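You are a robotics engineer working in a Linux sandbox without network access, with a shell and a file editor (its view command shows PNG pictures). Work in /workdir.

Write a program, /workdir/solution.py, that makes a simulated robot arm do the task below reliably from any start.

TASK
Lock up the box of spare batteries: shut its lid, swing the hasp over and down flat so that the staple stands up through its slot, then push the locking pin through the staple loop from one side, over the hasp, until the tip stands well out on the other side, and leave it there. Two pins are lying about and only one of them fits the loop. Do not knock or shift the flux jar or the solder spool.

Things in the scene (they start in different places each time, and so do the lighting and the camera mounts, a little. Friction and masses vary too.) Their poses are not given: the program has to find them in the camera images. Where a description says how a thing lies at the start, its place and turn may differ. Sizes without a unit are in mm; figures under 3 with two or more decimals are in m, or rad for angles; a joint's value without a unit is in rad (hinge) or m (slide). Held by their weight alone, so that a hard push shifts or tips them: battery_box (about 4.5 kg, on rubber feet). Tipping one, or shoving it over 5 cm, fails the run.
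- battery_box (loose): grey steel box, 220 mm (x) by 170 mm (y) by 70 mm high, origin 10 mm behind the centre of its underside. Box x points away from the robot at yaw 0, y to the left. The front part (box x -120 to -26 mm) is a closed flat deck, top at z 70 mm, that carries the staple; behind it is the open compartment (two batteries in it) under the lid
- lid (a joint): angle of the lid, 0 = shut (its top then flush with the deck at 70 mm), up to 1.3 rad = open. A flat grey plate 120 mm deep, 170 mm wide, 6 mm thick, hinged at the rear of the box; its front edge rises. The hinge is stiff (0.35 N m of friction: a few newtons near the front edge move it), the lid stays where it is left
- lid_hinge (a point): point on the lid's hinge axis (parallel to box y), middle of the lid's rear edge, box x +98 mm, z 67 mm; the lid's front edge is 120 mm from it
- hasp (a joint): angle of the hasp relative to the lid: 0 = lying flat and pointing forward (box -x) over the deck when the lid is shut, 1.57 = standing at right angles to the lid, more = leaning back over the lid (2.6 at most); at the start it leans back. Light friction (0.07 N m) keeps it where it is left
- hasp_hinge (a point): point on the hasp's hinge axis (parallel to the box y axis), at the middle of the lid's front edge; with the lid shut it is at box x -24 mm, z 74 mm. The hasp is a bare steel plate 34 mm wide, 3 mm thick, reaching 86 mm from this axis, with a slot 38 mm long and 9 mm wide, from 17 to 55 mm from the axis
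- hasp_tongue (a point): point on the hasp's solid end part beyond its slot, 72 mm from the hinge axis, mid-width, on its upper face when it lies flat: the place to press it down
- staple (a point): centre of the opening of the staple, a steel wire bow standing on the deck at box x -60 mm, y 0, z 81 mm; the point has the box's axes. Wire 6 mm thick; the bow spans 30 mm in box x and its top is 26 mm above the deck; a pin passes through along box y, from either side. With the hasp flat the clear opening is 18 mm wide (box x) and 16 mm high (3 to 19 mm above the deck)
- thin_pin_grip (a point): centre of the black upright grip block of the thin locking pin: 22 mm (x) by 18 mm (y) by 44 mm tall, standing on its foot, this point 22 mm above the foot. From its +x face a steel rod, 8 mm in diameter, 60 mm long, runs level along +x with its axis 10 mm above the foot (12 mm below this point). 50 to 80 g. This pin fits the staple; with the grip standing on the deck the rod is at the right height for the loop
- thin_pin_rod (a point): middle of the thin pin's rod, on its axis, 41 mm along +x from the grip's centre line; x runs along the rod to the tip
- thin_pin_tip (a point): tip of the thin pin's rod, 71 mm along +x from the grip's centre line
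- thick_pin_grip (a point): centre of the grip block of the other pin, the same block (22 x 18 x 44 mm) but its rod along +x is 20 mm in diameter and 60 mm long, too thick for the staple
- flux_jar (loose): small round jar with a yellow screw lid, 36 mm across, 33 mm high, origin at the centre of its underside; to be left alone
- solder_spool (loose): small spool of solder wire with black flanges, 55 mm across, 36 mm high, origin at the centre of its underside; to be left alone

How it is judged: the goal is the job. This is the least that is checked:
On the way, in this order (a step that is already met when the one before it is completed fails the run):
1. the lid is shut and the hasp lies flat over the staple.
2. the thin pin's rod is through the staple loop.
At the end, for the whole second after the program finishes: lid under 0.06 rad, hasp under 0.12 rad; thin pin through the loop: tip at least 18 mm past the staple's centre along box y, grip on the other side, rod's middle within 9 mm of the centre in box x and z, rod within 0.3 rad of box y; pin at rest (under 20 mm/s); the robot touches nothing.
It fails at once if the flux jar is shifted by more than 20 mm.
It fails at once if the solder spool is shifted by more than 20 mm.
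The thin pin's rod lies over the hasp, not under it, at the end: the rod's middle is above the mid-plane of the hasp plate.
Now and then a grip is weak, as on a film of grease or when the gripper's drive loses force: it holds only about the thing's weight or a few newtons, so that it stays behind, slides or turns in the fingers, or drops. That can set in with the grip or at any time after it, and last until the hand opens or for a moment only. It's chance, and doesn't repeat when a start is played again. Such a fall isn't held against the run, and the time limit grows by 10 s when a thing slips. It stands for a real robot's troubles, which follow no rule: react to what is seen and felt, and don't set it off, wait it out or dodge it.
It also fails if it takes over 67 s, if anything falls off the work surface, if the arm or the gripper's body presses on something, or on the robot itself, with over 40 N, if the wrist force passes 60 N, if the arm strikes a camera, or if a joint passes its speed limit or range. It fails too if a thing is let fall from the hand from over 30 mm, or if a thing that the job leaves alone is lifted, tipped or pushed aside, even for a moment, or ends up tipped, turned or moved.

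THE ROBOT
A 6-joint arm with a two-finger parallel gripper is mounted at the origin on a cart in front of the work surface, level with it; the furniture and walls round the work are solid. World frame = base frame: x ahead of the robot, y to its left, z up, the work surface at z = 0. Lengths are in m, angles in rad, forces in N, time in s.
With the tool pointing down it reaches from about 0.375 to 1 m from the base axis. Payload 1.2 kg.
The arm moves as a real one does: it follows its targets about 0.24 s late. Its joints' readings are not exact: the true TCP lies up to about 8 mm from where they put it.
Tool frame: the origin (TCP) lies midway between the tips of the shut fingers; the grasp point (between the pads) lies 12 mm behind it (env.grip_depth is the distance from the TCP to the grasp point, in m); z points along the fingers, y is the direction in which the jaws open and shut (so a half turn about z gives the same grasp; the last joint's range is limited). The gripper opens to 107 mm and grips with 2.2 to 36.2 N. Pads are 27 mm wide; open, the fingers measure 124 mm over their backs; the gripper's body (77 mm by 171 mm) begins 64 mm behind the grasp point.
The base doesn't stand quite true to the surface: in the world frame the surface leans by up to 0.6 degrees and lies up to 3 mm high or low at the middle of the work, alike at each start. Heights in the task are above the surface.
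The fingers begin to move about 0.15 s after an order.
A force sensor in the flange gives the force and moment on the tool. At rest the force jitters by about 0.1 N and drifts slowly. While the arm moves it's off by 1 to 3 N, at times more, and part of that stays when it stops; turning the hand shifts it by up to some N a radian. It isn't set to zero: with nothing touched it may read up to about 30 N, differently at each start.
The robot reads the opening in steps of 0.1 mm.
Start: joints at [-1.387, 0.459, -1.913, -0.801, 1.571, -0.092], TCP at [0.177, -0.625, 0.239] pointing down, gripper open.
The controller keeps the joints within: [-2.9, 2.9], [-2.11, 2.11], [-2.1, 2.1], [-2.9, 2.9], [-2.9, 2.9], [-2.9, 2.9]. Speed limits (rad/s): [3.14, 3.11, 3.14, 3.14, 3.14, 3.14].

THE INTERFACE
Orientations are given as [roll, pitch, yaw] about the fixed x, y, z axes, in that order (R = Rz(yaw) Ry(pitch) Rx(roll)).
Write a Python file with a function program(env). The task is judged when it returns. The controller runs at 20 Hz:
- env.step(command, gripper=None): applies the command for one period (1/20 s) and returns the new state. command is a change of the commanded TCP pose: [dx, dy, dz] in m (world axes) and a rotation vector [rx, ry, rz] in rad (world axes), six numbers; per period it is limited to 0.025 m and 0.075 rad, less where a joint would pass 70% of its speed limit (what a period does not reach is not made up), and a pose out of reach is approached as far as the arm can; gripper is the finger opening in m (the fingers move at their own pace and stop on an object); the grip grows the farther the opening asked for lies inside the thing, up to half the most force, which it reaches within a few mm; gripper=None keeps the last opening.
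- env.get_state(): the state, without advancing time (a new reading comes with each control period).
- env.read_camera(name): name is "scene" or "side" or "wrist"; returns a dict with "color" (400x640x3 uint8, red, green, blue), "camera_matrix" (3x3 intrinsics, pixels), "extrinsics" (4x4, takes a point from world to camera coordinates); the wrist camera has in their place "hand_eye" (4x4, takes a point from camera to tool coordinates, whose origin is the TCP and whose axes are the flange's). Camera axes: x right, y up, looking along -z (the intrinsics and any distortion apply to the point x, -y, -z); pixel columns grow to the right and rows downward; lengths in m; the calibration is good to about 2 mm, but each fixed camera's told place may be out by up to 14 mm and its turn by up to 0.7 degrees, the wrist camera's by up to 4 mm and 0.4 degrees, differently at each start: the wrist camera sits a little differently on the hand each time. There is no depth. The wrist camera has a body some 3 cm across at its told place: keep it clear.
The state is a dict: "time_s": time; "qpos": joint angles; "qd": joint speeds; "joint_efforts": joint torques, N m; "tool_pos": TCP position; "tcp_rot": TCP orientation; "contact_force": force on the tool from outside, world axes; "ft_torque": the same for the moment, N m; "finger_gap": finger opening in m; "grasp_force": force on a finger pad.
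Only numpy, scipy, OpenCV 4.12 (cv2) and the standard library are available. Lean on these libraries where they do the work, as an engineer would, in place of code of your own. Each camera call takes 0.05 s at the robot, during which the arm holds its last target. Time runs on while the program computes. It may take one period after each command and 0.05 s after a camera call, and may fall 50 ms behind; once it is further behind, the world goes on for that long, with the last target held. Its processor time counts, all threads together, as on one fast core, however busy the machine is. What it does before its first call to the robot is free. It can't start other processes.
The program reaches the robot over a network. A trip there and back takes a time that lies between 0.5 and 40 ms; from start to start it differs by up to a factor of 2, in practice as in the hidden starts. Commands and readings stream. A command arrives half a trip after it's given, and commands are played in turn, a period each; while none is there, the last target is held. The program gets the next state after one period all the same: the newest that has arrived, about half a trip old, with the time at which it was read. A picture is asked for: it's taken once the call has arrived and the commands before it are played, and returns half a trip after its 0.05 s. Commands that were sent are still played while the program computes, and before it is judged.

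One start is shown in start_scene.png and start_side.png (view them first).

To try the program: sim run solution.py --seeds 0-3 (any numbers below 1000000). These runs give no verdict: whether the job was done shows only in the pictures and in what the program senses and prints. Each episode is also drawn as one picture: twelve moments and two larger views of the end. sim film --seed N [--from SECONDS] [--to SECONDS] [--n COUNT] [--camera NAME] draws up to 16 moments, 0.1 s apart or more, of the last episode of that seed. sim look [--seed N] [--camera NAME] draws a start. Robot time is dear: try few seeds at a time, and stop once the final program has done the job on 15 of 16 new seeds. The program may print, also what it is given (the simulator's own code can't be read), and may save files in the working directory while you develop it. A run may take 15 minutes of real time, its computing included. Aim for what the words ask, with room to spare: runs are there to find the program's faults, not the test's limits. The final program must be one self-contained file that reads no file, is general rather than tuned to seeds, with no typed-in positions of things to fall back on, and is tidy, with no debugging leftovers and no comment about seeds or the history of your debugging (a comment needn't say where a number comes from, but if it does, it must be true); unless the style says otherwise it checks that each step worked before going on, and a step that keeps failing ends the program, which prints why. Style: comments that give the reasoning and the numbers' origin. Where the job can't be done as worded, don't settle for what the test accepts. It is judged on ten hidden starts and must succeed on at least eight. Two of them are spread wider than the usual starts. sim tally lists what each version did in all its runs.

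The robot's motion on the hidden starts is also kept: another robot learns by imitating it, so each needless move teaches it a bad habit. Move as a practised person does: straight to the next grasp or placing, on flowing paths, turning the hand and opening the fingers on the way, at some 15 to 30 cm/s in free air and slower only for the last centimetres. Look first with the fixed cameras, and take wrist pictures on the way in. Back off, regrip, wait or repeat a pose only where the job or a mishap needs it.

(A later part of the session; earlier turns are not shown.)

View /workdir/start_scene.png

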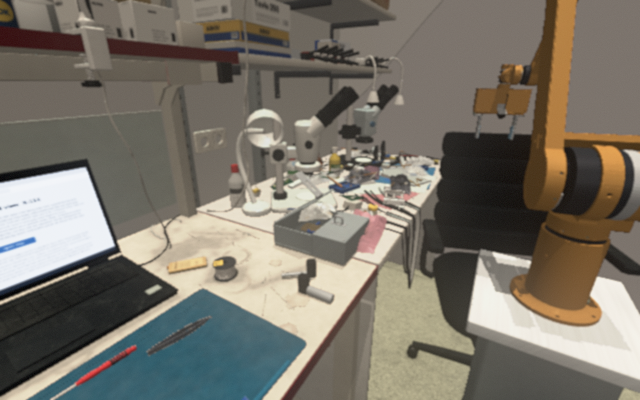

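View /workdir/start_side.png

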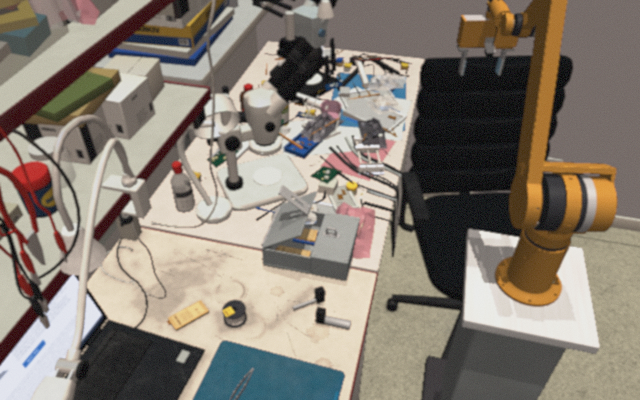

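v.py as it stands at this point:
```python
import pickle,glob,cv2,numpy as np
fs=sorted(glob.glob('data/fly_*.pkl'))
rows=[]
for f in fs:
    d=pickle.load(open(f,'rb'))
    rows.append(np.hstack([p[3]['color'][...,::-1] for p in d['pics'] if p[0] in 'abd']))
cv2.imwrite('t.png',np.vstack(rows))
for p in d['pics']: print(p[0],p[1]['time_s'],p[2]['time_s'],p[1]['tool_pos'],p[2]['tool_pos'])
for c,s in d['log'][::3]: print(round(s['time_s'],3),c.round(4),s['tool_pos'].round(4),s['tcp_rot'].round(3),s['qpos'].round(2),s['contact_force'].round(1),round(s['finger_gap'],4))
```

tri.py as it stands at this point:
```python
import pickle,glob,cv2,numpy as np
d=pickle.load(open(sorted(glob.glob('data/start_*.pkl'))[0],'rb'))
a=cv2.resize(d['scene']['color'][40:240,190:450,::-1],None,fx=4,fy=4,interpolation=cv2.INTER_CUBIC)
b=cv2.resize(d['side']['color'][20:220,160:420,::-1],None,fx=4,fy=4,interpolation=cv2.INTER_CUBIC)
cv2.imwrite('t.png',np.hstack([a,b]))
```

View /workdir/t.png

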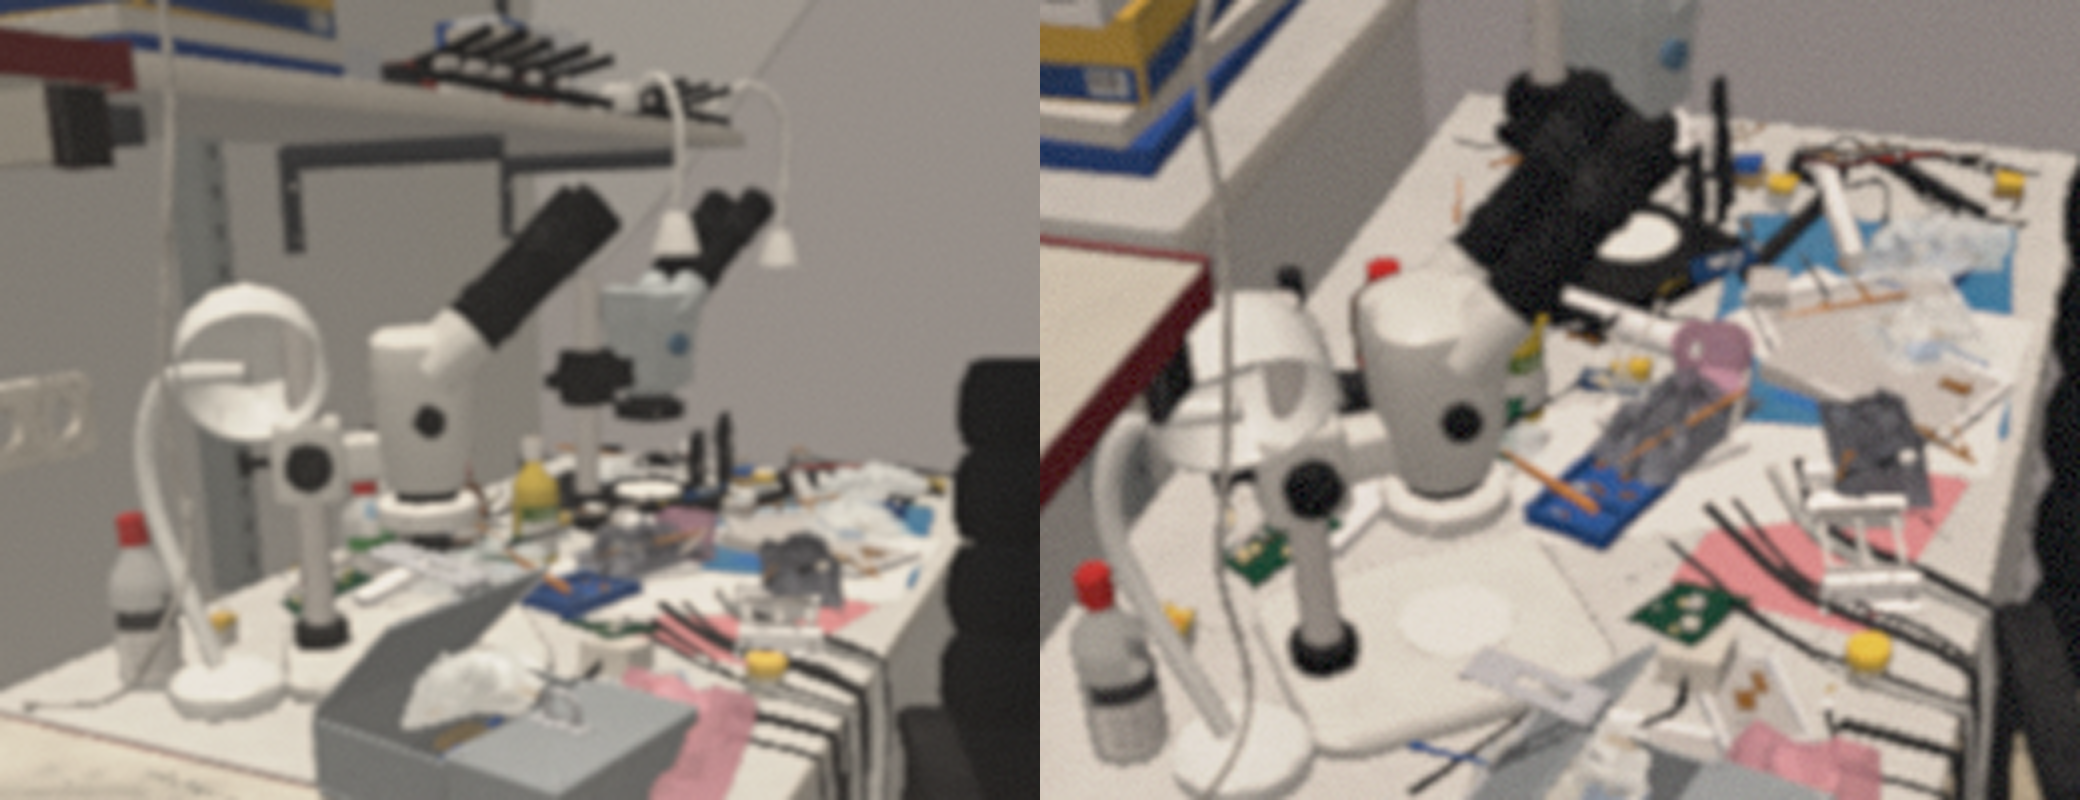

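```bash
cd /workdir; cat >> tri.py <<'E'
def ray(c,u,v):
    T=np.linalg.inv(c['extrinsics']);K=c['camera_matrix'];r=T[:3,:3]@[(u-K[0,2])/K[0,0],-(v-K[1,2])/K[1,1],-1];return T[:3,3],r/np.linalg.norm(r)
for n,p,q in [('eyepiece',(600,205),(1640,110)),('eyepiece1',(600,205),(1590,130)),('knob',(430,420),(1462,422)),('knob2',(308,468),(1314,488)),('ringtop',(245,285),(1250,295)),('ringR',(325,360),(1335,400)),('lamp',(676,245),(1710,0)),('jar',(768,660),(1868,650))]:
    o1,r1=ray(d['scene'],190+p[0]/4,40+p[1]/4);o2,r2=ray(d['side'],160+(q[0]-1040)/4,20+q[1]/4)
    t=np.linalg.lstsq(np.c_[r1,-r2],o2-o1,rcond=None)[0];print(n,(o1+t[0]*r1).round(3),(o2+t[1]*r2).round(3))
E
python3 tri.py
```

```text
eyepiece [ 0.605 -0.305  0.396] [ 0.624 -0.297  0.389]
eyepiece1 [ 0.602 -0.298  0.396] [ 0.653 -0.276  0.381]
knob [ 0.695 -0.157  0.232] [ 0.709 -0.147  0.225]
knob2 [ 0.79  -0.111  0.194] [ 0.802 -0.1    0.187]
ringtop [ 0.816 -0.083  0.345] [ 0.819 -0.08   0.343]
ringR [ 0.748 -0.089  0.288] [ 0.767 -0.074  0.279]
lamp [ 0.639 -0.589  0.348] [ 0.645 -0.586  0.346]
jar [ 0.417 -0.215  0.04 ] [ 0.431 -0.209  0.035]
```

```bash
cd /workdir; cat > flip.py <<'E'
import numpy as np, pickle, time
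from scipy.spatial.transform import Rotation as Ro
D=np.array([[0,-1,0],[0,0,-1],[1,0,0.]])
def Rz(a): return Ro.from_rotvec([0,0,a]).as_matrix()
def Ry(a): return Ro.from_rotvec([0,a,0]).as_matrix()
def rot(p,w):
    W=Ry(w[0])@Rz(w[1])@Ry(-w[2])@D
    q1=np.arctan2(p[1],p[0])-np.arcsin((.06+.2178*W[1,2])/np.hypot(*p[:2]))
    return Rz(q1)@W
def program(env):
    s=env.get_state(); log=[]; pics=[]
    d={n:env.read_camera(n) for n in ('scene','side')}
    q=s['qpos'];p=s['tool_pos'].copy();R=Ro.from_euler('xyz',s['tcp_rot']).as_matrix()
    cur=np.r_[np.hypot(*p[:2]),np.arctan2(p[1],p[0]),p[2],q[1]-q[2]+q[3],q[4],q[5]]
    def snap(tag):
        a=env.get_state(); c=env.read_camera('wrist'); b=env.get_state(); pics.append((tag,a,b,c,len(log)))
    def go(t,T,g=None,hold=12):
        nonlocal cur,p,R
        t=np.array(t);c0=cur.copy();n=int(T*20)
        for i in range(1,n+hold+1):
            u=min(1,i/n);cur=c0+(t-c0)*(3*u*u-2*u**3)
            pn=np.array([cur[0]*np.cos(cur[1]),cur[0]*np.sin(cur[1]),cur[2]]);Rn=rot(pn,cur[3:])
            s=env.step([*(pn-p),*Ro.from_matrix(Rn@R.T).as_rotvec()],g);p,R=pn,Rn;log.append((p,R,s))
            if i%6==0: print(round(s['time_s'],2),p.round(4),s['tool_pos'].round(4),s['qpos'].round(2),s['contact_force'].round(1),s['joint_efforts'].round(1))
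    go([.45,.0,.27,1.5*np.pi,-np.pi/2,0],5,0.0);snap('a')
    go([.52,.15,.26,1.5*np.pi,-np.pi/2,0],1);snap('b')
    go([.6,.5,.16,1.5*np.pi,-np.pi/2,0],2,.05);snap('c')
    go([.70,.5,.10,1.5*np.pi,-np.pi/2,0],4,.05);snap('d')
    d.update(log=log,pics=pics)
    pickle.dump(d,open('data/flip_%d.pkl'%(time.time()*1000),'wb'))
E
sim run flip.py --seeds 0
```

```text
seed 0: ran (16.08 s)
  peaks (forces smoothed over 0.04 s; joint_speed as a share of its limit): {'wrist_N': 0.82, 'joint_speed': 0.69}
  printed:
    0.42 [ 0.1847 -0.6207  0.2386] [ 0.1778 -0.6244  0.2383] [-1.38  0.46 -1.91 -0.79  1.56 -0.09] [  6.7  13.6 -23.2] [  2.4 -22.7   9.2  -1.6  -0.    0.1]
    0.72 [ 0.2063 -0.6077  0.2395] [ 0.1896 -0.6181  0.2398] [-1.35  0.46 -1.88 -0.71  1.52 -0.09] [  6.2  13.7 -23.6] [  2.5 -17.3   9.5  -1.5  -0.1   0.2]
    1.02 [ 0.2385 -0.5859  0.241 ] [ 0.2136 -0.6034  0.2407] [-1.27  0.47 -1.82 -0.56  1.41 -0.09] [  7.   14.7 -22.7] [  2.6 -17.6   9.5  -1.5  -0.2   0.1]
    1.32 [ 0.2777 -0.5551  0.2429] [ 0.2472 -0.5796  0.2419] [-1.16  0.5  -1.74 -0.35  1.26 -0.08] [  3.4  13.9 -21.6] [  2.5 -18.3   9.3  -1.3  -0.4   0.1]
    1.62 [ 0.3199 -0.5153  0.2451] [ 0.2866 -0.5465  0.2435] [-1.01  0.54 -1.66 -0.13  1.07 -0.08] [  2.6  14.1 -19.3] [  2.1 -20.2   8.8  -1.   -0.4   0. ]
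    1.93 [ 0.3614 -0.4672  0.2476] [ 0.328  -0.5046  0.2458] [-0.85  0.58 -1.63  0.09  0.84 -0.07] [  2.1  12.5 -19. ] [  1.5 -22.6   8.1  -0.7  -0.6   0.1]
    2.23 [ 0.399  -0.4121  0.2503] [ 0.3689 -0.4556  0.2493] [-0.68  0.61 -1.65  0.28  0.6  -0.06] [ -1.2   9.8 -16.5] [  1.  -23.6   6.2  -0.4  -0.5   0.1]
    2.52 [ 0.43   -0.3522  0.2532] [ 0.4056 -0.4001  0.2519] [-0.52  0.61 -1.73  0.45  0.37 -0.06] [ -1.5   7.4 -14.9] [  0.7 -29.7   5.6  -0.1  -0.4  -0.1]
    2.83 [ 0.4529 -0.2902  0.256 ] [ 0.436  -0.3419  0.2524] [-0.38  0.57 -1.86  0.47  0.14 -0.17] [ -0.1   5.9 -13.1] [ -3.5 -24.8   4.5  -1.5  -0.3  -0.1]
    3.12 [ 0.4672 -0.229   0.2588] [ 0.4552 -0.2925  0.2493] [-0.28  0.53 -2.04  0.21  0.03 -0.47] [  1.6   4.1 -13.5] [-3.7 -6.3  9.7  0.7 -0.4  0.2]
    3.42 [ 0.4735 -0.1714  0.2615] [ 0.464  -0.2707  0.2356] [-0.23  0.59 -1.92  0.67 -0.03 -0.15] [  2.1   2.9 -12.8] [  1.4 -15.6   6.3   0.6  -0.1   0.1]
    3.73 [ 0.4733 -0.1197  0.2639] [ 0.4657 -0.2447  0.2302] [-0.18  0.69 -1.76  1.31 -0.12  0.31] [  2.7   1.6 -13. ] [  2.5 -25.8   4.2   1.3   0.4   0. ]
    4.03 [ 0.4686 -0.0758  0.2661] [ 0.4655 -0.2005  0.2326] [-0.11  0.74 -1.7   1.8  -0.29  0.59] [  5.6   1.1 -12.9] [  0.2 -24.2   4.7   1.7   0.6   0.1]
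    4.33 [ 0.4619 -0.0411  0.2678] [ 0.4604 -0.159   0.2348] [-0.06  0.74 -1.68  2.1  -0.48  0.68] [  6.7  -1.5 -14.5] [  0.  -26.5   4.9   2.    0.6   0.1]
    4.62 [ 0.4553 -0.0165  0.2691] [ 0.453  -0.1263  0.2366] [-0.03  0.74 -1.65  2.3  -0.65  0.71] [  9.2  -3.4 -15.7] [  0.3 -25.2   4.9   2.1   0.6   0.1]
    4.92 [ 0.4509 -0.0027  0.2699] [ 0.4465 -0.1038  0.2389] [-0.02  0.74 -1.63  2.43 -0.77  0.71] [ 10.   -3.3 -17.1] [  0.6 -20.3   4.9   2.1   0.5   0.1]
    5.22 [0.45 0.   0.27] [ 0.4424 -0.0926  0.2394] [-0.02  0.74 -1.61  2.5  -0.84  0.71] [ 10.1  -4.4 -17.3] [  0.9 -21.7   5.    2.1   0.4  -0.1]
    5.53 [0.45 0.   0.27] [ 0.4415 -0.0903  0.2395] [-0.02  0.74 -1.61  2.51 -0.85  0.71] [ 10.1  -4.6 -18. ] [  0.9 -21.3   5.    2.2   0.4  -0.1]
    6.09 [0.4649 0.0151 0.2678] [ 0.4442 -0.0875  0.2393] [-0.01  0.74 -1.6   2.51 -0.86  0.71] [ 10.1  -3.9 -18.6] [  2.8 -19.    5.7   2.3   0.5  -0.1]
    6.39 [0.493  0.0481 0.2635] [ 0.4636 -0.067   0.2362] [ 0.03  0.77 -1.56  2.53 -0.86  0.7 ] [ 10.2  -4.6 -18. ] [  1.9 -20.8   5.6   2.3   0.6  -0.1]
    6.69 [0.5125 0.0753 0.2603] [ 0.4895 -0.0351  0.2319] [ 0.1   0.81 -1.48  2.56 -0.85  0.7 ] [ 12.   -3.1 -17.8] [  0.1 -23.9   5.2   2.2   0.6   0. ]
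    6.99 [0.5142 0.0777 0.26  ] [ 0.5033 -0.0156  0.2296] [ 0.13  0.83 -1.44  2.58 -0.85  0.69] [ 11.2  -3.  -17.9] [ -0.3 -25.1   5.2   2.2   0.6  -0. ]
    7.29 [0.5142 0.0777 0.26  ] [ 0.5053 -0.0129  0.2297] [ 0.14  0.83 -1.44  2.59 -0.85  0.69] [ 10.9  -2.6 -18.3] [  0.8 -23.6   5.6   2.3   0.6  -0. ]
    7.75 [0.5172 0.0895 0.2539] [ 0.506  -0.0105  0.2287] [ 0.14  0.83 -1.43  2.59 -0.85  0.69] [ 11.3  -3.  -18.1] [  2.3 -22.1   5.7   1.7   0.6  -0.1]
    8.05 [0.5237 0.1202 0.2384] [0.5103 0.0065 0.2198] [ 0.18  0.85 -1.42  2.58 -0.85  0.69] [ 11.8  -2.4 -18.2] [  2.2 -22.3   5.7   1.7   0.7  -0.1]
    8.35 [0.5295 0.1631 0.2175] [0.5168 0.04   0.2031] [ 0.24  0.88 -1.4   2.57 -0.85  0.69] [ 11.4  -3.7 -17.3] [  1.8 -23.4   5.5   1.7   0.5   0.1]
    8.65 [0.5317 0.2104 0.1952] [0.5218 0.0837 0.1819] [ 0.32  0.93 -1.37  2.55 -0.85  0.7 ] [ 12.4  -3.5 -18.2] [  1.3 -24.6   5.5   1.8   0.5   0.1]
    8.95 [0.5302 0.2531 0.1756] [0.5231 0.1299 0.1603] [ 0.4   0.97 -1.34  2.55 -0.85  0.7 ] [ 11.2  -2.4 -18.1] [  0.6 -26.1   5.4   1.8   0.5   0.1]
    9.25 [0.5274 0.2814 0.1628] [0.5211 0.1693 0.1422] [ 0.47  1.01 -1.31  2.54 -0.86  0.7 ] [ 13.2  -1.  -17.5] [ -0.1 -27.5   5.2   1.8   0.4   0.1]
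    9.55 [0.5265 0.2877 0.16  ] [0.5186 0.1922 0.1318] [ 0.51  1.03 -1.29  2.54 -0.86  0.7 ] [ 13.3  -0.6 -18. ] [ -0.7 -28.6   5.1   1.8   0.5   0.1]
    9.85 [0.5265 0.2877 0.16  ] [0.5181 0.1968 0.1299] [ 0.51  1.04 -1.28  2.54 -0.86  0.7 ] [ 13.7  -1.1 -17.2] [  0.8 -26.9   5.3   1.8   0.4   0.2]
    10.42 [0.528  0.2884 0.159 ] [0.5183 0.1977 0.1293] [ 0.51  1.04 -1.28  2.54 -0.86  0.7 ] [ 13.2  -1.1 -17. ] [  0.9 -26.3   5.4   1.9   0.5   0. ]
    10.72 [0.5319 0.2906 0.1564] [0.5203 0.1989 0.1278] [ 0.51  1.04 -1.27  2.54 -0.86  0.7 ] [ 13.3  -0.8 -16.8] [  0.9 -26.3   5.4   2.3   0.5  -0.1]
    11.02 [0.5379 0.2938 0.1523] [0.5246 0.2013 0.1248] [ 0.51  1.05 -1.25  2.55 -0.86  0.7 ] [ 13.4  -0.7 -18.1] [  0.5 -26.6   5.4   2.2   0.6  -0.1]
    11.32 [0.5455 0.298  0.147 ] [0.5309 0.2049 0.1205] [ 0.51  1.07 -1.22  2.56 -0.86  0.7 ] [ 12.5  -1.  -18.2] [  0.  -26.9   5.5   2.2   0.6  -0.1]
    11.62 [0.5543 0.3028 0.141 ] [0.5388 0.2092 0.1152] [ 0.51  1.09 -1.19  2.58 -0.85  0.7 ] [ 12.8  -0.5 -17.6] [ -0.9 -27.3   5.6   2.3   0.6  -0. ]
    11.92 [0.5639 0.308  0.1345] [0.5478 0.2141 0.109 ] [ 0.51  1.12 -1.15  2.59 -0.85  0.7 ] [ 14.3  -0.5 -17.6] [ -1.2 -27.7   5.7   2.2   0.6  -0.1]
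    12.22 [0.5737 0.3134 0.1278] [0.5575 0.2192 0.1025] [ 0.51  1.14 -1.1   2.61 -0.85  0.69] [ 12.9  -0.3 -17.8] [ -1.2 -28.3   5.8   2.2   0.7  -0. ]
    12.52 [0.5834 0.3187 0.1211] [0.5673 0.2245 0.0958] [ 0.51  1.17 -1.05  2.63 -0.85  0.69] [ 13.8  -0.  -18.2] [ -1.3 -28.8   5.9   2.3   0.7  -0.1]
    12.82 [0.5925 0.3237 0.1149] [0.5768 0.2297 0.0892] [ 0.51  1.2  -1.    2.65 -0.85  0.69] [ 13.4  -0.3 -18.1] [ -1.2 -29.3   6.    2.3   0.6  -0.1]
    13.12 [0.6006 0.3281 0.1094] [0.5857 0.2346 0.0831] [ 0.51  1.22 -0.95  2.68 -0.85  0.69] [ 13.1  -0.2 -17.6] [ -1.2 -29.9   6.1   2.3   0.7  -0. ]
    13.42 [0.6072 0.3317 0.1049] [0.5934 0.2388 0.0779] [ 0.51  1.25 -0.9   2.7  -0.85  0.69] [ 12.6   0.1 -17.6] [ -1.3 -30.3   6.2   2.3   0.7  -0.1]
    13.72 [0.6119 0.3343 0.1017] [0.5996 0.2422 0.0736] [ 0.51  1.27 -0.87  2.71 -0.85  0.68] [ 13.2  -0.5 -18.1] [ -1.3 -30.7   6.3   2.3   0.7  -0.1]
    14.02 [0.6141 0.3355 0.1001] [0.6037 0.2444 0.0708] [ 0.51  1.28 -0.84  2.72 -0.85  0.68] [ 13.   -0.1 -17.5] [ -1.3 -31.2   6.2   2.2   0.6  -0.1]
    14.32 [0.6143 0.3356 0.1   ] [0.6054 0.2454 0.0697] [ 0.51  1.29 -0.83  2.73 -0.85  0.68] [ 12.7  -0.  -17.4] [ -1.2 -31.1   6.3   2.3   0.6  -0.1]
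    14.62 [0.6143 0.3356 0.1   ] [0.6057 0.2455 0.0696] [ 0.51  1.29 -0.83  2.73 -0.85  0.68] [ 13.   -0.4 -17.5] [ -1.2 -30.7   6.4   2.3   0.6  -0. ]
seed 0 drawn, picture: /workdir/pics/film_17_0.png
1 run
```

View /workdir/pics/film_17_0.png

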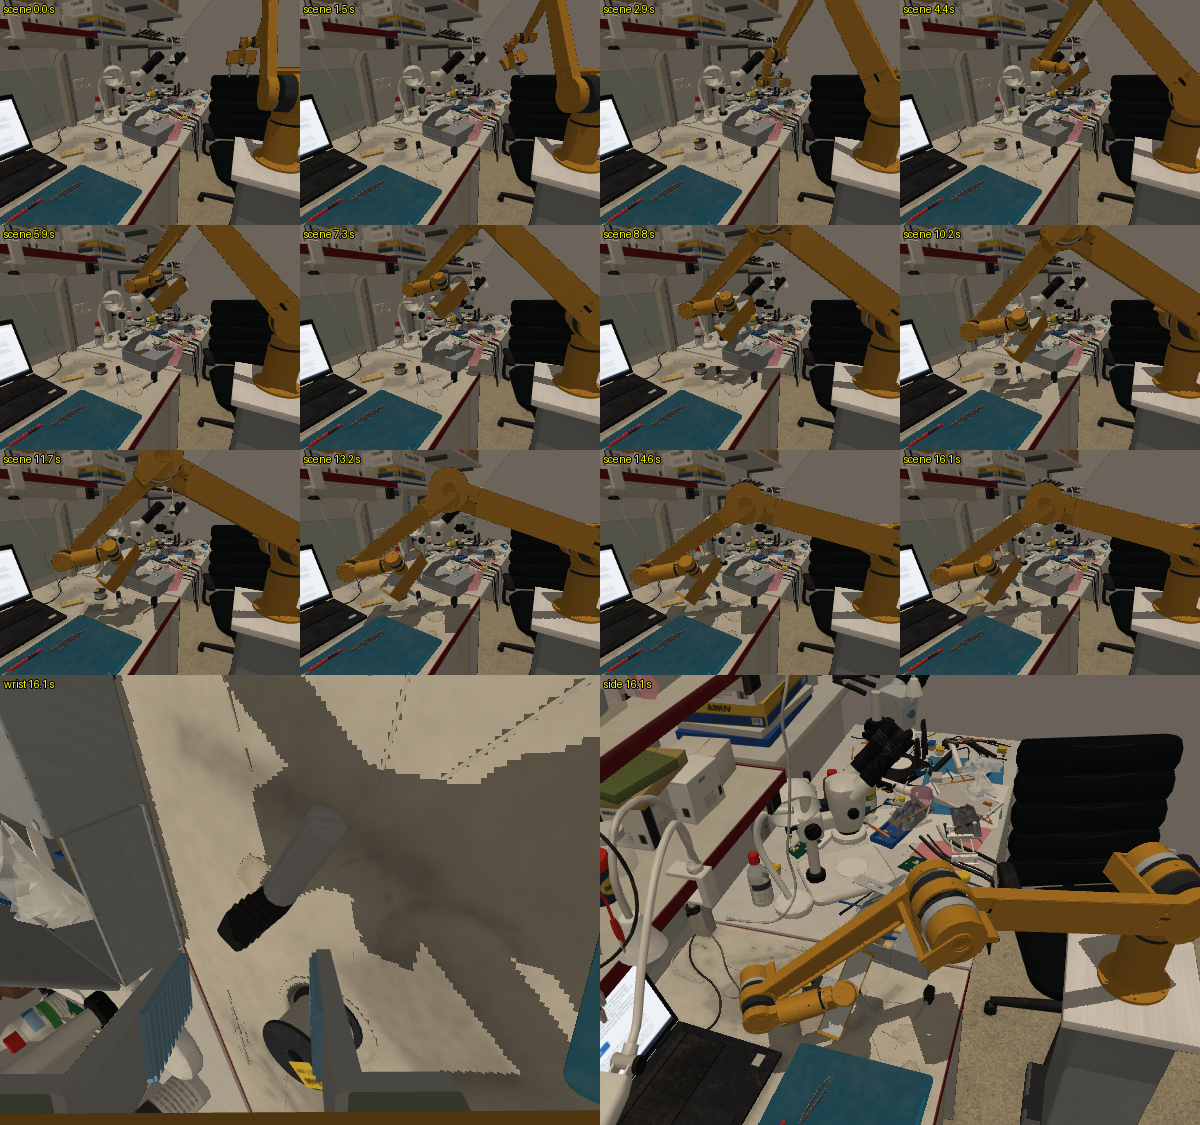

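```bash
cd /workdir; cat > v.py <<'E'
import pickle,glob,cv2,numpy as np
fs=sorted(glob.glob('data/fly_*.pkl'))
D=[pickle.load(open(f,'rb')) for f in fs]
g=lambda i,t:[p[3]['color'][...,::-1] for p in D[i]['pics'] if p[0]==t][0]
z=lambda im,x,y,w,h,f:cv2.resize(im[y:y+h,x:x+w],None,fx=f,fy=f,interpolation=cv2.INTER_CUBIC)
im=np.vstack([np.hstack([z(g(1,'b'),130,0,300,220,3),z(g(2,'d'),340,180,300,220,3)]),np.hstack([z(g(3,'d'),140,100,300,220,3),z(g(0,'e'),60,170,300,220,3)])])
cv2.imwrite('t.png',(255*(im/255)**.75).astype('u1'))
from scipy.optimize import least_squares
from scipy.signal import lsim
for d in D:
    L=d['log'];t=np.array([s['time_s'] for c,s in L]);c=np.array([c[3] for c,s in L]);y=np.array([s['tcp_rot'][2] for c,s in L])
    m=(t>8.2)&(t<10.3);dc=np.diff(c,prepend=c[0])
    idx=np.where(m)[0];A=np.array([dc[i-np.arange(14)] for i in idx]);
    from scipy.optimize import nnls
    w=nnls(A,(c-y)[idx])[0];print(w.round(2),w.sum()*.05)
    print([round(p[2]['time_s']-p[1]['time_s'],4) for p in d['pics']], t[:4])
    tt=np.arange(t[0]-.1,t[-1],.002)
    def res(x):
        u=np.interp(tt-x[0],t,c);o=lsim(([1],[x[1]*x[2],x[1]+x[2],1]),u-u[0],tt-tt[0])[1]+u[0];return (np.interp(t,tt,o)-y)[m]
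    r=least_squares(res,[.1,.08,.04]);print(r.x,np.abs(r.fun).max())
E
python3 v.py
```

View /workdir/t.png

```text
[1.05 0.86 0.89 0.42 0.59 0.19 0.33 0.06 0.16 0.03 0.07 0.   0.   0.09] 0.23728295734441085
[0.0667, 0.0583, 0.0667, 0.0666, 0.0584, 0.0583, 0.0667, 0.0666] [0.175 0.225 0.275 0.325]
[0.04497062 0.12891115 0.06352158] 0.0012724764494753682
[1.05 0.87 0.87 0.43 0.58 0.19 0.33 0.06 0.17 0.03 0.07 0.   0.   0.09] 0.2372716265720506
[0.0666, 0.0667, 0.0583, 0.0584, 0.0666, 0.0667, 0.0667, 0.0583] [0.1667 0.2167 0.2667 0.3167]
[0.04498937 0.12890204 0.06350661] 0.0013280881266291011
[1.05 0.87 0.87 0.43 0.57 0.21 0.32 0.08 0.15 0.05 0.06 0.   0.   0.09] 0.23726987502169444
[0.0666, 0.0584, 0.0583, 0.0583, 0.0584, 0.0666, 0.0667, 0.0667] [0.1667 0.2167 0.2667 0.3167]
[0.04487727 0.12875308 0.0637618 ] 0.0013231461968494784
[1.06 0.89 0.88 0.49 0.57 0.24 0.32 0.1  0.16 0.04 0.07 0.   0.   0.09] 0.24560924436257428
[0.0666, 0.0667, 0.0667, 0.0666, 0.0667, 0.0667, 0.0666, 0.0667] [0.1667 0.2167 0.2667 0.3167]
[0.05355544 0.12914499 0.06303725] 0.00138481479405006
```

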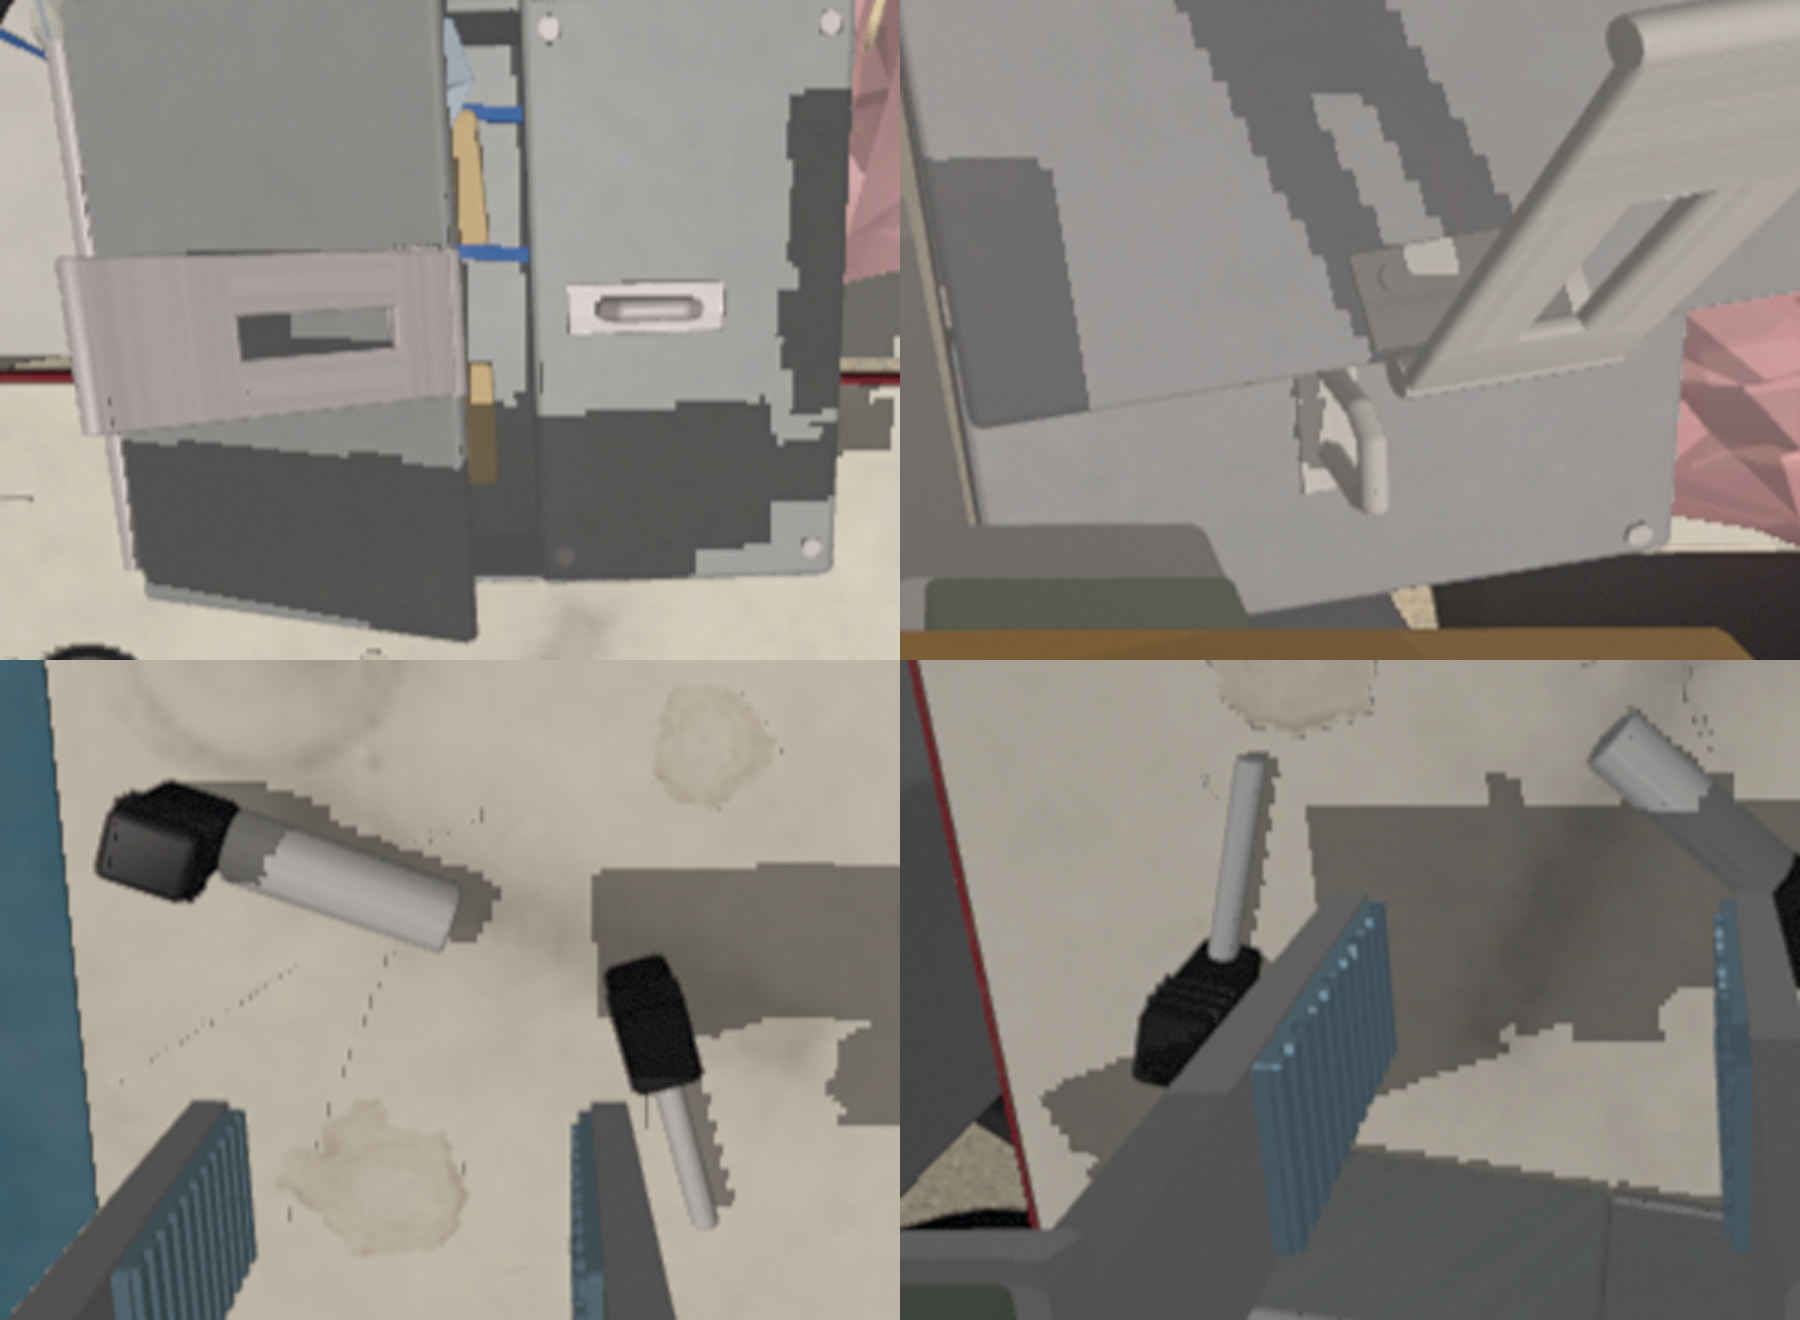

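```bash
cd /workdir; cat > vis.py <<'E'
import cv2
import numpy as np
from scipy import ndimage, optimize
from scipy.spatial.transform import Rotation

cv2.setNumThreads(1)

def rot(axis, angle):
    return Rotation.from_euler(axis, angle).as_matrix()

def frame(R=np.eye(3), p=(0, 0, 0)):
    T = np.eye(4)
    T[:3, :3], T[:3, 3] = R, p
    return T

def planar(x, y, z, yaw):
    c, s = np.cos(yaw), np.sin(yaw)
    return np.array([[c, -s, 0, x], [s, c, 0, y], [0, 0, 1, z], [0, 0, 0, 1.0]])

def apply(T, points):
    return np.asarray(points) @ T[:3, :3].T + T[:3, 3]

def span(half, step):
    return np.arange(-round(half / step), round(half / step) + 1) * step

def grid(*axes):
    return np.stack(np.meshgrid(*axes, indexing="ij"), -1).reshape(-1, len(axes))

def line(a, b, n):
    a, b = np.array(a, float), np.array(b, float)
    u = (np.arange(n)[:, None] + 0.5) / n
    return np.hstack([a + u * (b - a), np.tile((b - a) / np.linalg.norm(b - a), (n, 1))])

def mm_lines(*segments):
    return np.vstack([line(np.array(a) / 1e3, np.array(b) / 1e3, n) for a, b, n in segments])

def moved(T, edges):
    return np.hstack([apply(T, edges[:, :3]), edges[:, 3:] @ T[:3, :3].T])

class View:
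    def __init__(self, shot, tool=None, gap=0.0):
        self.color, self.K, self.tool = shot["color"], np.array(shot["camera_matrix"]), tool
        pose = np.linalg.inv(shot["extrinsics"]) if tool is None else tool @ shot["hand_eye"]
        self.place(pose @ np.diag([1, -1, -1, 1]))
        self.log = cv2.LUT(self.color, np.log(np.arange(256, dtype=np.float32) + 20))
        smooth = cv2.GaussianBlur(self.log, (0, 0), 0.7)
        gx, gy = (cv2.Sobel(smooth, -1, *d, scale=1 / 8) for d in ((1, 0), (0, 1)))
        mean = np.full((1, 3), 1 / 3, np.float32)
        xx, yy, xy = (cv2.transform(a, mean) for a in (gx * gx, gy * gy, gx * gy))
        self.free = np.ones(xx.shape, np.float32)
        if tool is not None:
            for part in hand_corners(gap):
                hull = cv2.convexHull(self.project(apply(tool, part)).astype(np.int32))
                cv2.fillConvexPoly(self.free, hull, 0)
        self.tensor = cv2.merge([(xx - yy) * self.free, 2 * xy * self.free, (xx + yy) * self.free])
        self.grey = cv2.transform(self.log, mean)
        self.fields = {}

    def place(self, pose):
        self.pose, self.eye = pose, pose[:3, 3]
        self.P = self.K @ np.linalg.inv(pose)[:3]

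    def project(self, points):
        h = points @ self.P[:, :3].T + self.P[:, 3]
        return h[..., :2] / np.maximum(h[..., 2:], 1e-3)

    def field(self, blur, floor=0.015):
        if blur not in self.fields:
            a, b, energy = cv2.split(self.tensor)
            norm = 1 / (energy + floor ** 2)
            self.fields[blur] = cv2.GaussianBlur(cv2.merge([a * norm, b * norm]), (0, 0), blur)
        return self.fields[blur]

    def scores(self, edges, poses, blur):
        """poses: n x 4 (x y z yaw)"""
        u, v, du, dv = self.sweep(edges, poses)
        f = sample(self.field(blur), u, v)
        return ((f[..., 0] * (dv * dv - du * du) - 2 * f[..., 1] * du * dv) / (du * du + dv * dv + 1e-9))

    def sweep(self, edges, poses):
        c, s, M = np.cos(poses[:, 3:]), np.sin(poses[:, 3:]), self.P
        rows = np.stack([c * M[:, 0] + s * M[:, 1], c * M[:, 1] - s * M[:, 0], 0 * c + M[:, 2],
                         poses[:, :3] @ M[:, :3].T + M[:, 3]], -1).astype(np.float32).transpose(1, 0, 2)
        h = rows @ np.c_[edges[:, :3], np.ones(len(edges))].T.astype(np.float32)
        u, v = h[:2] / np.maximum(h[2], 1e-3)
        if edges.shape[1] == 3:
            return u, v
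        d = rows[..., :3] @ edges[:, 3:].T.astype(np.float32)
        return u, v, d[0] - u * d[2], d[1] - v * d[2]

def sample(image, u, v):
    u, v = np.asarray(u, np.float32), np.asarray(v, np.float32)
    return np.concatenate([cv2.remap(image, u[i:i + 30000], v[i:i + 30000], cv2.INTER_LINEAR) for i in range(0, len(u), 30000)])

def hand_corners(gap):
    parts = [grid([-.04, .024], [-.09, .09], [-.076, -.064])]
    for side in (-1, 1):
        y = side * gap / 2
        parts.append(np.vstack([grid([-.012, .012], [y - side * .004, y + side * .011], [.004]),
                                grid([-.02, .02], [y - side * .004, y + side * .024], [-.07])]))
    return parts

def box_edges(eye):
    s = np.sign(eye[1]) * 85
    seg = [((-120, -85, 70), (-120, 85, 70), 12), ((-26, -85, 70), (-26, 85, 70), 10),
           ((-120, -s, 70), (-26, -s, 70), 7), ((-120, s, 70), (100, s, 70), 14),
           ((-120, s, 3), (100, s, 3), 16), ((100, s, 3), (100, s, 70), 5), ((-120, s, 3), (-120, s, 70), 4)]
    if eye[0] < -0.12:
        seg += [((-120, -85, 3), (-120, 85, 3), 8)]
    return mm_lines(*seg)

DECK_EDGES = mm_lines(((-120, -82, 69), (-120, 82, 69), 24), ((-26, -82, 69), (-26, 82, 69), 20),
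                      ((-117, -85, 69), (-28, -85, 69), 16), ((-117, 85, 69), (-28, 85, 69), 16))
LID_EDGES = mm_lines(((-120, -85, 1), (0, -85, 1), 14), ((-120, 85, 1), (0, 85, 1), 14), ((-120, -85, 0), (-120, -22, 0), 8), ((-120, 22, 0), (-120, 85, 0), 8))
HASP_EDGES = mm_lines(((-84, -17, -2), (-4, -17, -2), 14), ((-84, 17, -2), (-4, 17, -2), 14), ((-87, -16, 0), (-87, 16, 0), 8),
                      ((-55, -4.5, -2), (-17, -4.5, -2), 6), ((-55, 4.5, -2), (-17, 4.5, -2), 6), ((-55, -4, -2), (-55, 4, -2), 3), ((-17, -4, -2), (-17, 4, -2), 3))

def lid_frame(lid):
    return frame(rot("y", lid), (0.098, 0, 0.067))

def hasp_frame(lid, hasp):
    return lid_frame(lid) @ frame(rot("y", hasp), (-0.122, 0, 0.007))

def best(view, edges, poses, blur):
    s = view.scores(edges, poses, blur).mean(1)
    return poses[s.argmax()], s.max()

def local_eye(view, pose):
    return apply(np.linalg.inv(planar(*pose)), view.eye)

def around(pose, dxy, step, dyaw, ystep, dz=0, zstep=1):
    return pose + grid(span(dxy, step), span(dxy, step), span(dz, zstep), span(dyaw, ystep))

def find_box(views):
    axes = np.arange(0.42, 0.75, 0.012), np.arange(-0.2, 0.3, 0.012), [0.0], span(0.8, 0.08)
    poses = grid(*axes)
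    total = 0
    for view in views:
        s = view.scores(box_edges(view.eye - poses.mean(0)[:3])[::2], poses, 1.8).mean(1)
        total = total + ndimage.maximum_filter(s.reshape([len(a) for a in axes]), (3, 5, 1, 1)).ravel() + 0.3 * s
    rough = poses[total.argmax()]
    found = []
    for view in views:
        edges = box_edges(local_eye(view, rough))
        pose, _ = best(view, edges, around(rough, 0.036, 0.006, 0.12, 0.04), 1.2)
        found.append(best(view, edges, around(pose, 0.006, 0.0015, 0.04, 0.01), 0.6))
    return found
E
cat > t1.py <<'E'
from vis import *
import pickle,glob,time
def draw(im,v,E,col,f,o):
    for p in v.project(E[:,:3]): cv2.circle(im,tuple(((p+.5-o)*f*16).astype(int)),20,col,-1,cv2.LINE_AA,4)
def crop(v,c,w,h,f):
    o=(v.project(np.array(c))-[w/2,h/2]).astype(int).clip(0,[640-w,400-h]);return cv2.resize(v.color[o[1]:o[1]+h,o[0]:o[0]+w,::-1],None,fx=f,fy=f,interpolation=cv2.INTER_CUBIC),o
def mont(ims,n,name='t.png'):
    while len(ims)%n: ims.append(ims[0]*0)
    cv2.imwrite(name,np.vstack([np.hstack(ims[i:i+n]) for i in range(0,len(ims),n)]))
if __name__=='__main__':
  ims=[]
  for f in sorted(glob.glob('data/start_*.pkl')):
    d=pickle.load(open(f,'rb'));t=time.process_time();V=[View(d[n]) for n in('side','scene')]
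    r=find_box(V);t=time.process_time()-t
    A=grid(np.arange(.1,1.35,.04));
    sl=sum(np.array([v.scores(moved(lid_frame(a),LID_EDGES),p[None],.8).mean() for a in A[:,0]]) for v,(p,s) in zip(V,r));a=A[sl.argmax(),0]
    H=np.arange(1.3,2.65,.04);sh=sum(np.array([v.scores(moved(hasp_frame(a,h),HASP_EDGES),p[None],.8).mean() for h in H]) for v,(p,s) in zip(V,r));h=H[sh.argmax()]
    print(round(t,2),[(p.round(3),round(float(s),2)) for p,s in r],round(a,2),round(sl.max(),2),round(h,2),round(sh.max(),2))
    for v,(p,s) in zip(V,r):
        im,o=crop(v,p[:3]+[0,0,.09],130,120,2.5);T=planar(*p);draw(im,v,moved(T,box_edges(local_eye(v,p))),(0,255,0),2.5,o)
        draw(im,v,moved(T@lid_frame(a),LID_EDGES),(0,0,255),2.5,o);draw(im,v,moved(T@hasp_frame(a,h),HASP_EDGES),(255,0,0),2.5,o);ims.append(im)
  mont(ims,6)
E
OMP_NUM_THREADS=1 python3 t1.py
```

View /workdir/t.png

```text
0.33 [(array([ 0.548,  0.04 ,  0.   , -0.23 ]), 0.64), (array([ 0.548,  0.016,  0.   , -0.21 ]), 0.67)] 0.78 1.31 2.62 0.78
0.33 [(array([0.531, 0.123, 0.   , 0.17 ]), 0.71), (array([0.536, 0.135, 0.   , 0.17 ]), 0.66)] 0.58 1.2 2.02 0.87
0.16 [(array([ 0.545, -0.002,  0.   , -0.17 ]), 0.7), (array([ 0.51 ,  0.009,  0.   , -0.18 ]), 0.59)] 0.66 1.24 2.62 0.44
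0.15 [(array([0.566, 0.031, 0.   , 0.02 ]), 0.73), (array([0.566, 0.049, 0.   , 0.06 ]), 0.68)] 0.5 1.3 1.94 0.82
0.23 [(array([ 0.525,  0.006,  0.   , -0.12 ]), 0.72), (array([ 0.542, -0.002,  0.   , -0.06 ]), 0.69)] 0.5 1.21 1.9 0.79
0.14 [(array([ 0.522,  0.063,  0.   , -0.18 ]), 0.73), (array([ 0.528,  0.046,  0.   , -0.15 ]), 0.76)] 0.7 1.41 1.94 0.74
0.13 [(array([ 0.528,  0.085,  0.   , -0.03 ]), 0.81), (array([ 0.542,  0.075,  0.   , -0.02 ]), 0.8)] 0.86 1.23 1.98 0.56
0.13 [(array([ 0.567,  0.058,  0.   , -0.08 ]), 0.77), (array([ 0.543,  0.06 ,  0.   , -0.12 ]), 0.68)] 0.58 1.11 2.62 0.67
0.19 [(array([0.576, 0.061, 0.   , 0.11 ]), 0.71), (array([0.599, 0.073, 0.   , 0.13 ]), 0.81)] 0.82 1.28 1.86 0.78
0.15 [(array([0.615, 0.087, 0.   , 0.16 ]), 0.71), (array([0.608, 0.06 , 0.   , 0.14 ]), 0.62)] 0.7 1.03 2.18 0.84
0.15 [(array([ 0.518,  0.03 ,  0.   , -0.14 ]), 0.65), (array([ 0.513,  0.007,  0.   , -0.16 ]), 0.63)] 0.66 1.31 1.82 0.68
0.13 [(array([ 0.623,  0.033,  0.   , -0.19 ]), 0.67), (array([ 0.596,  0.034,  0.   , -0.19 ]), 0.57)] 0.5 1.31 2.22 0.69
```

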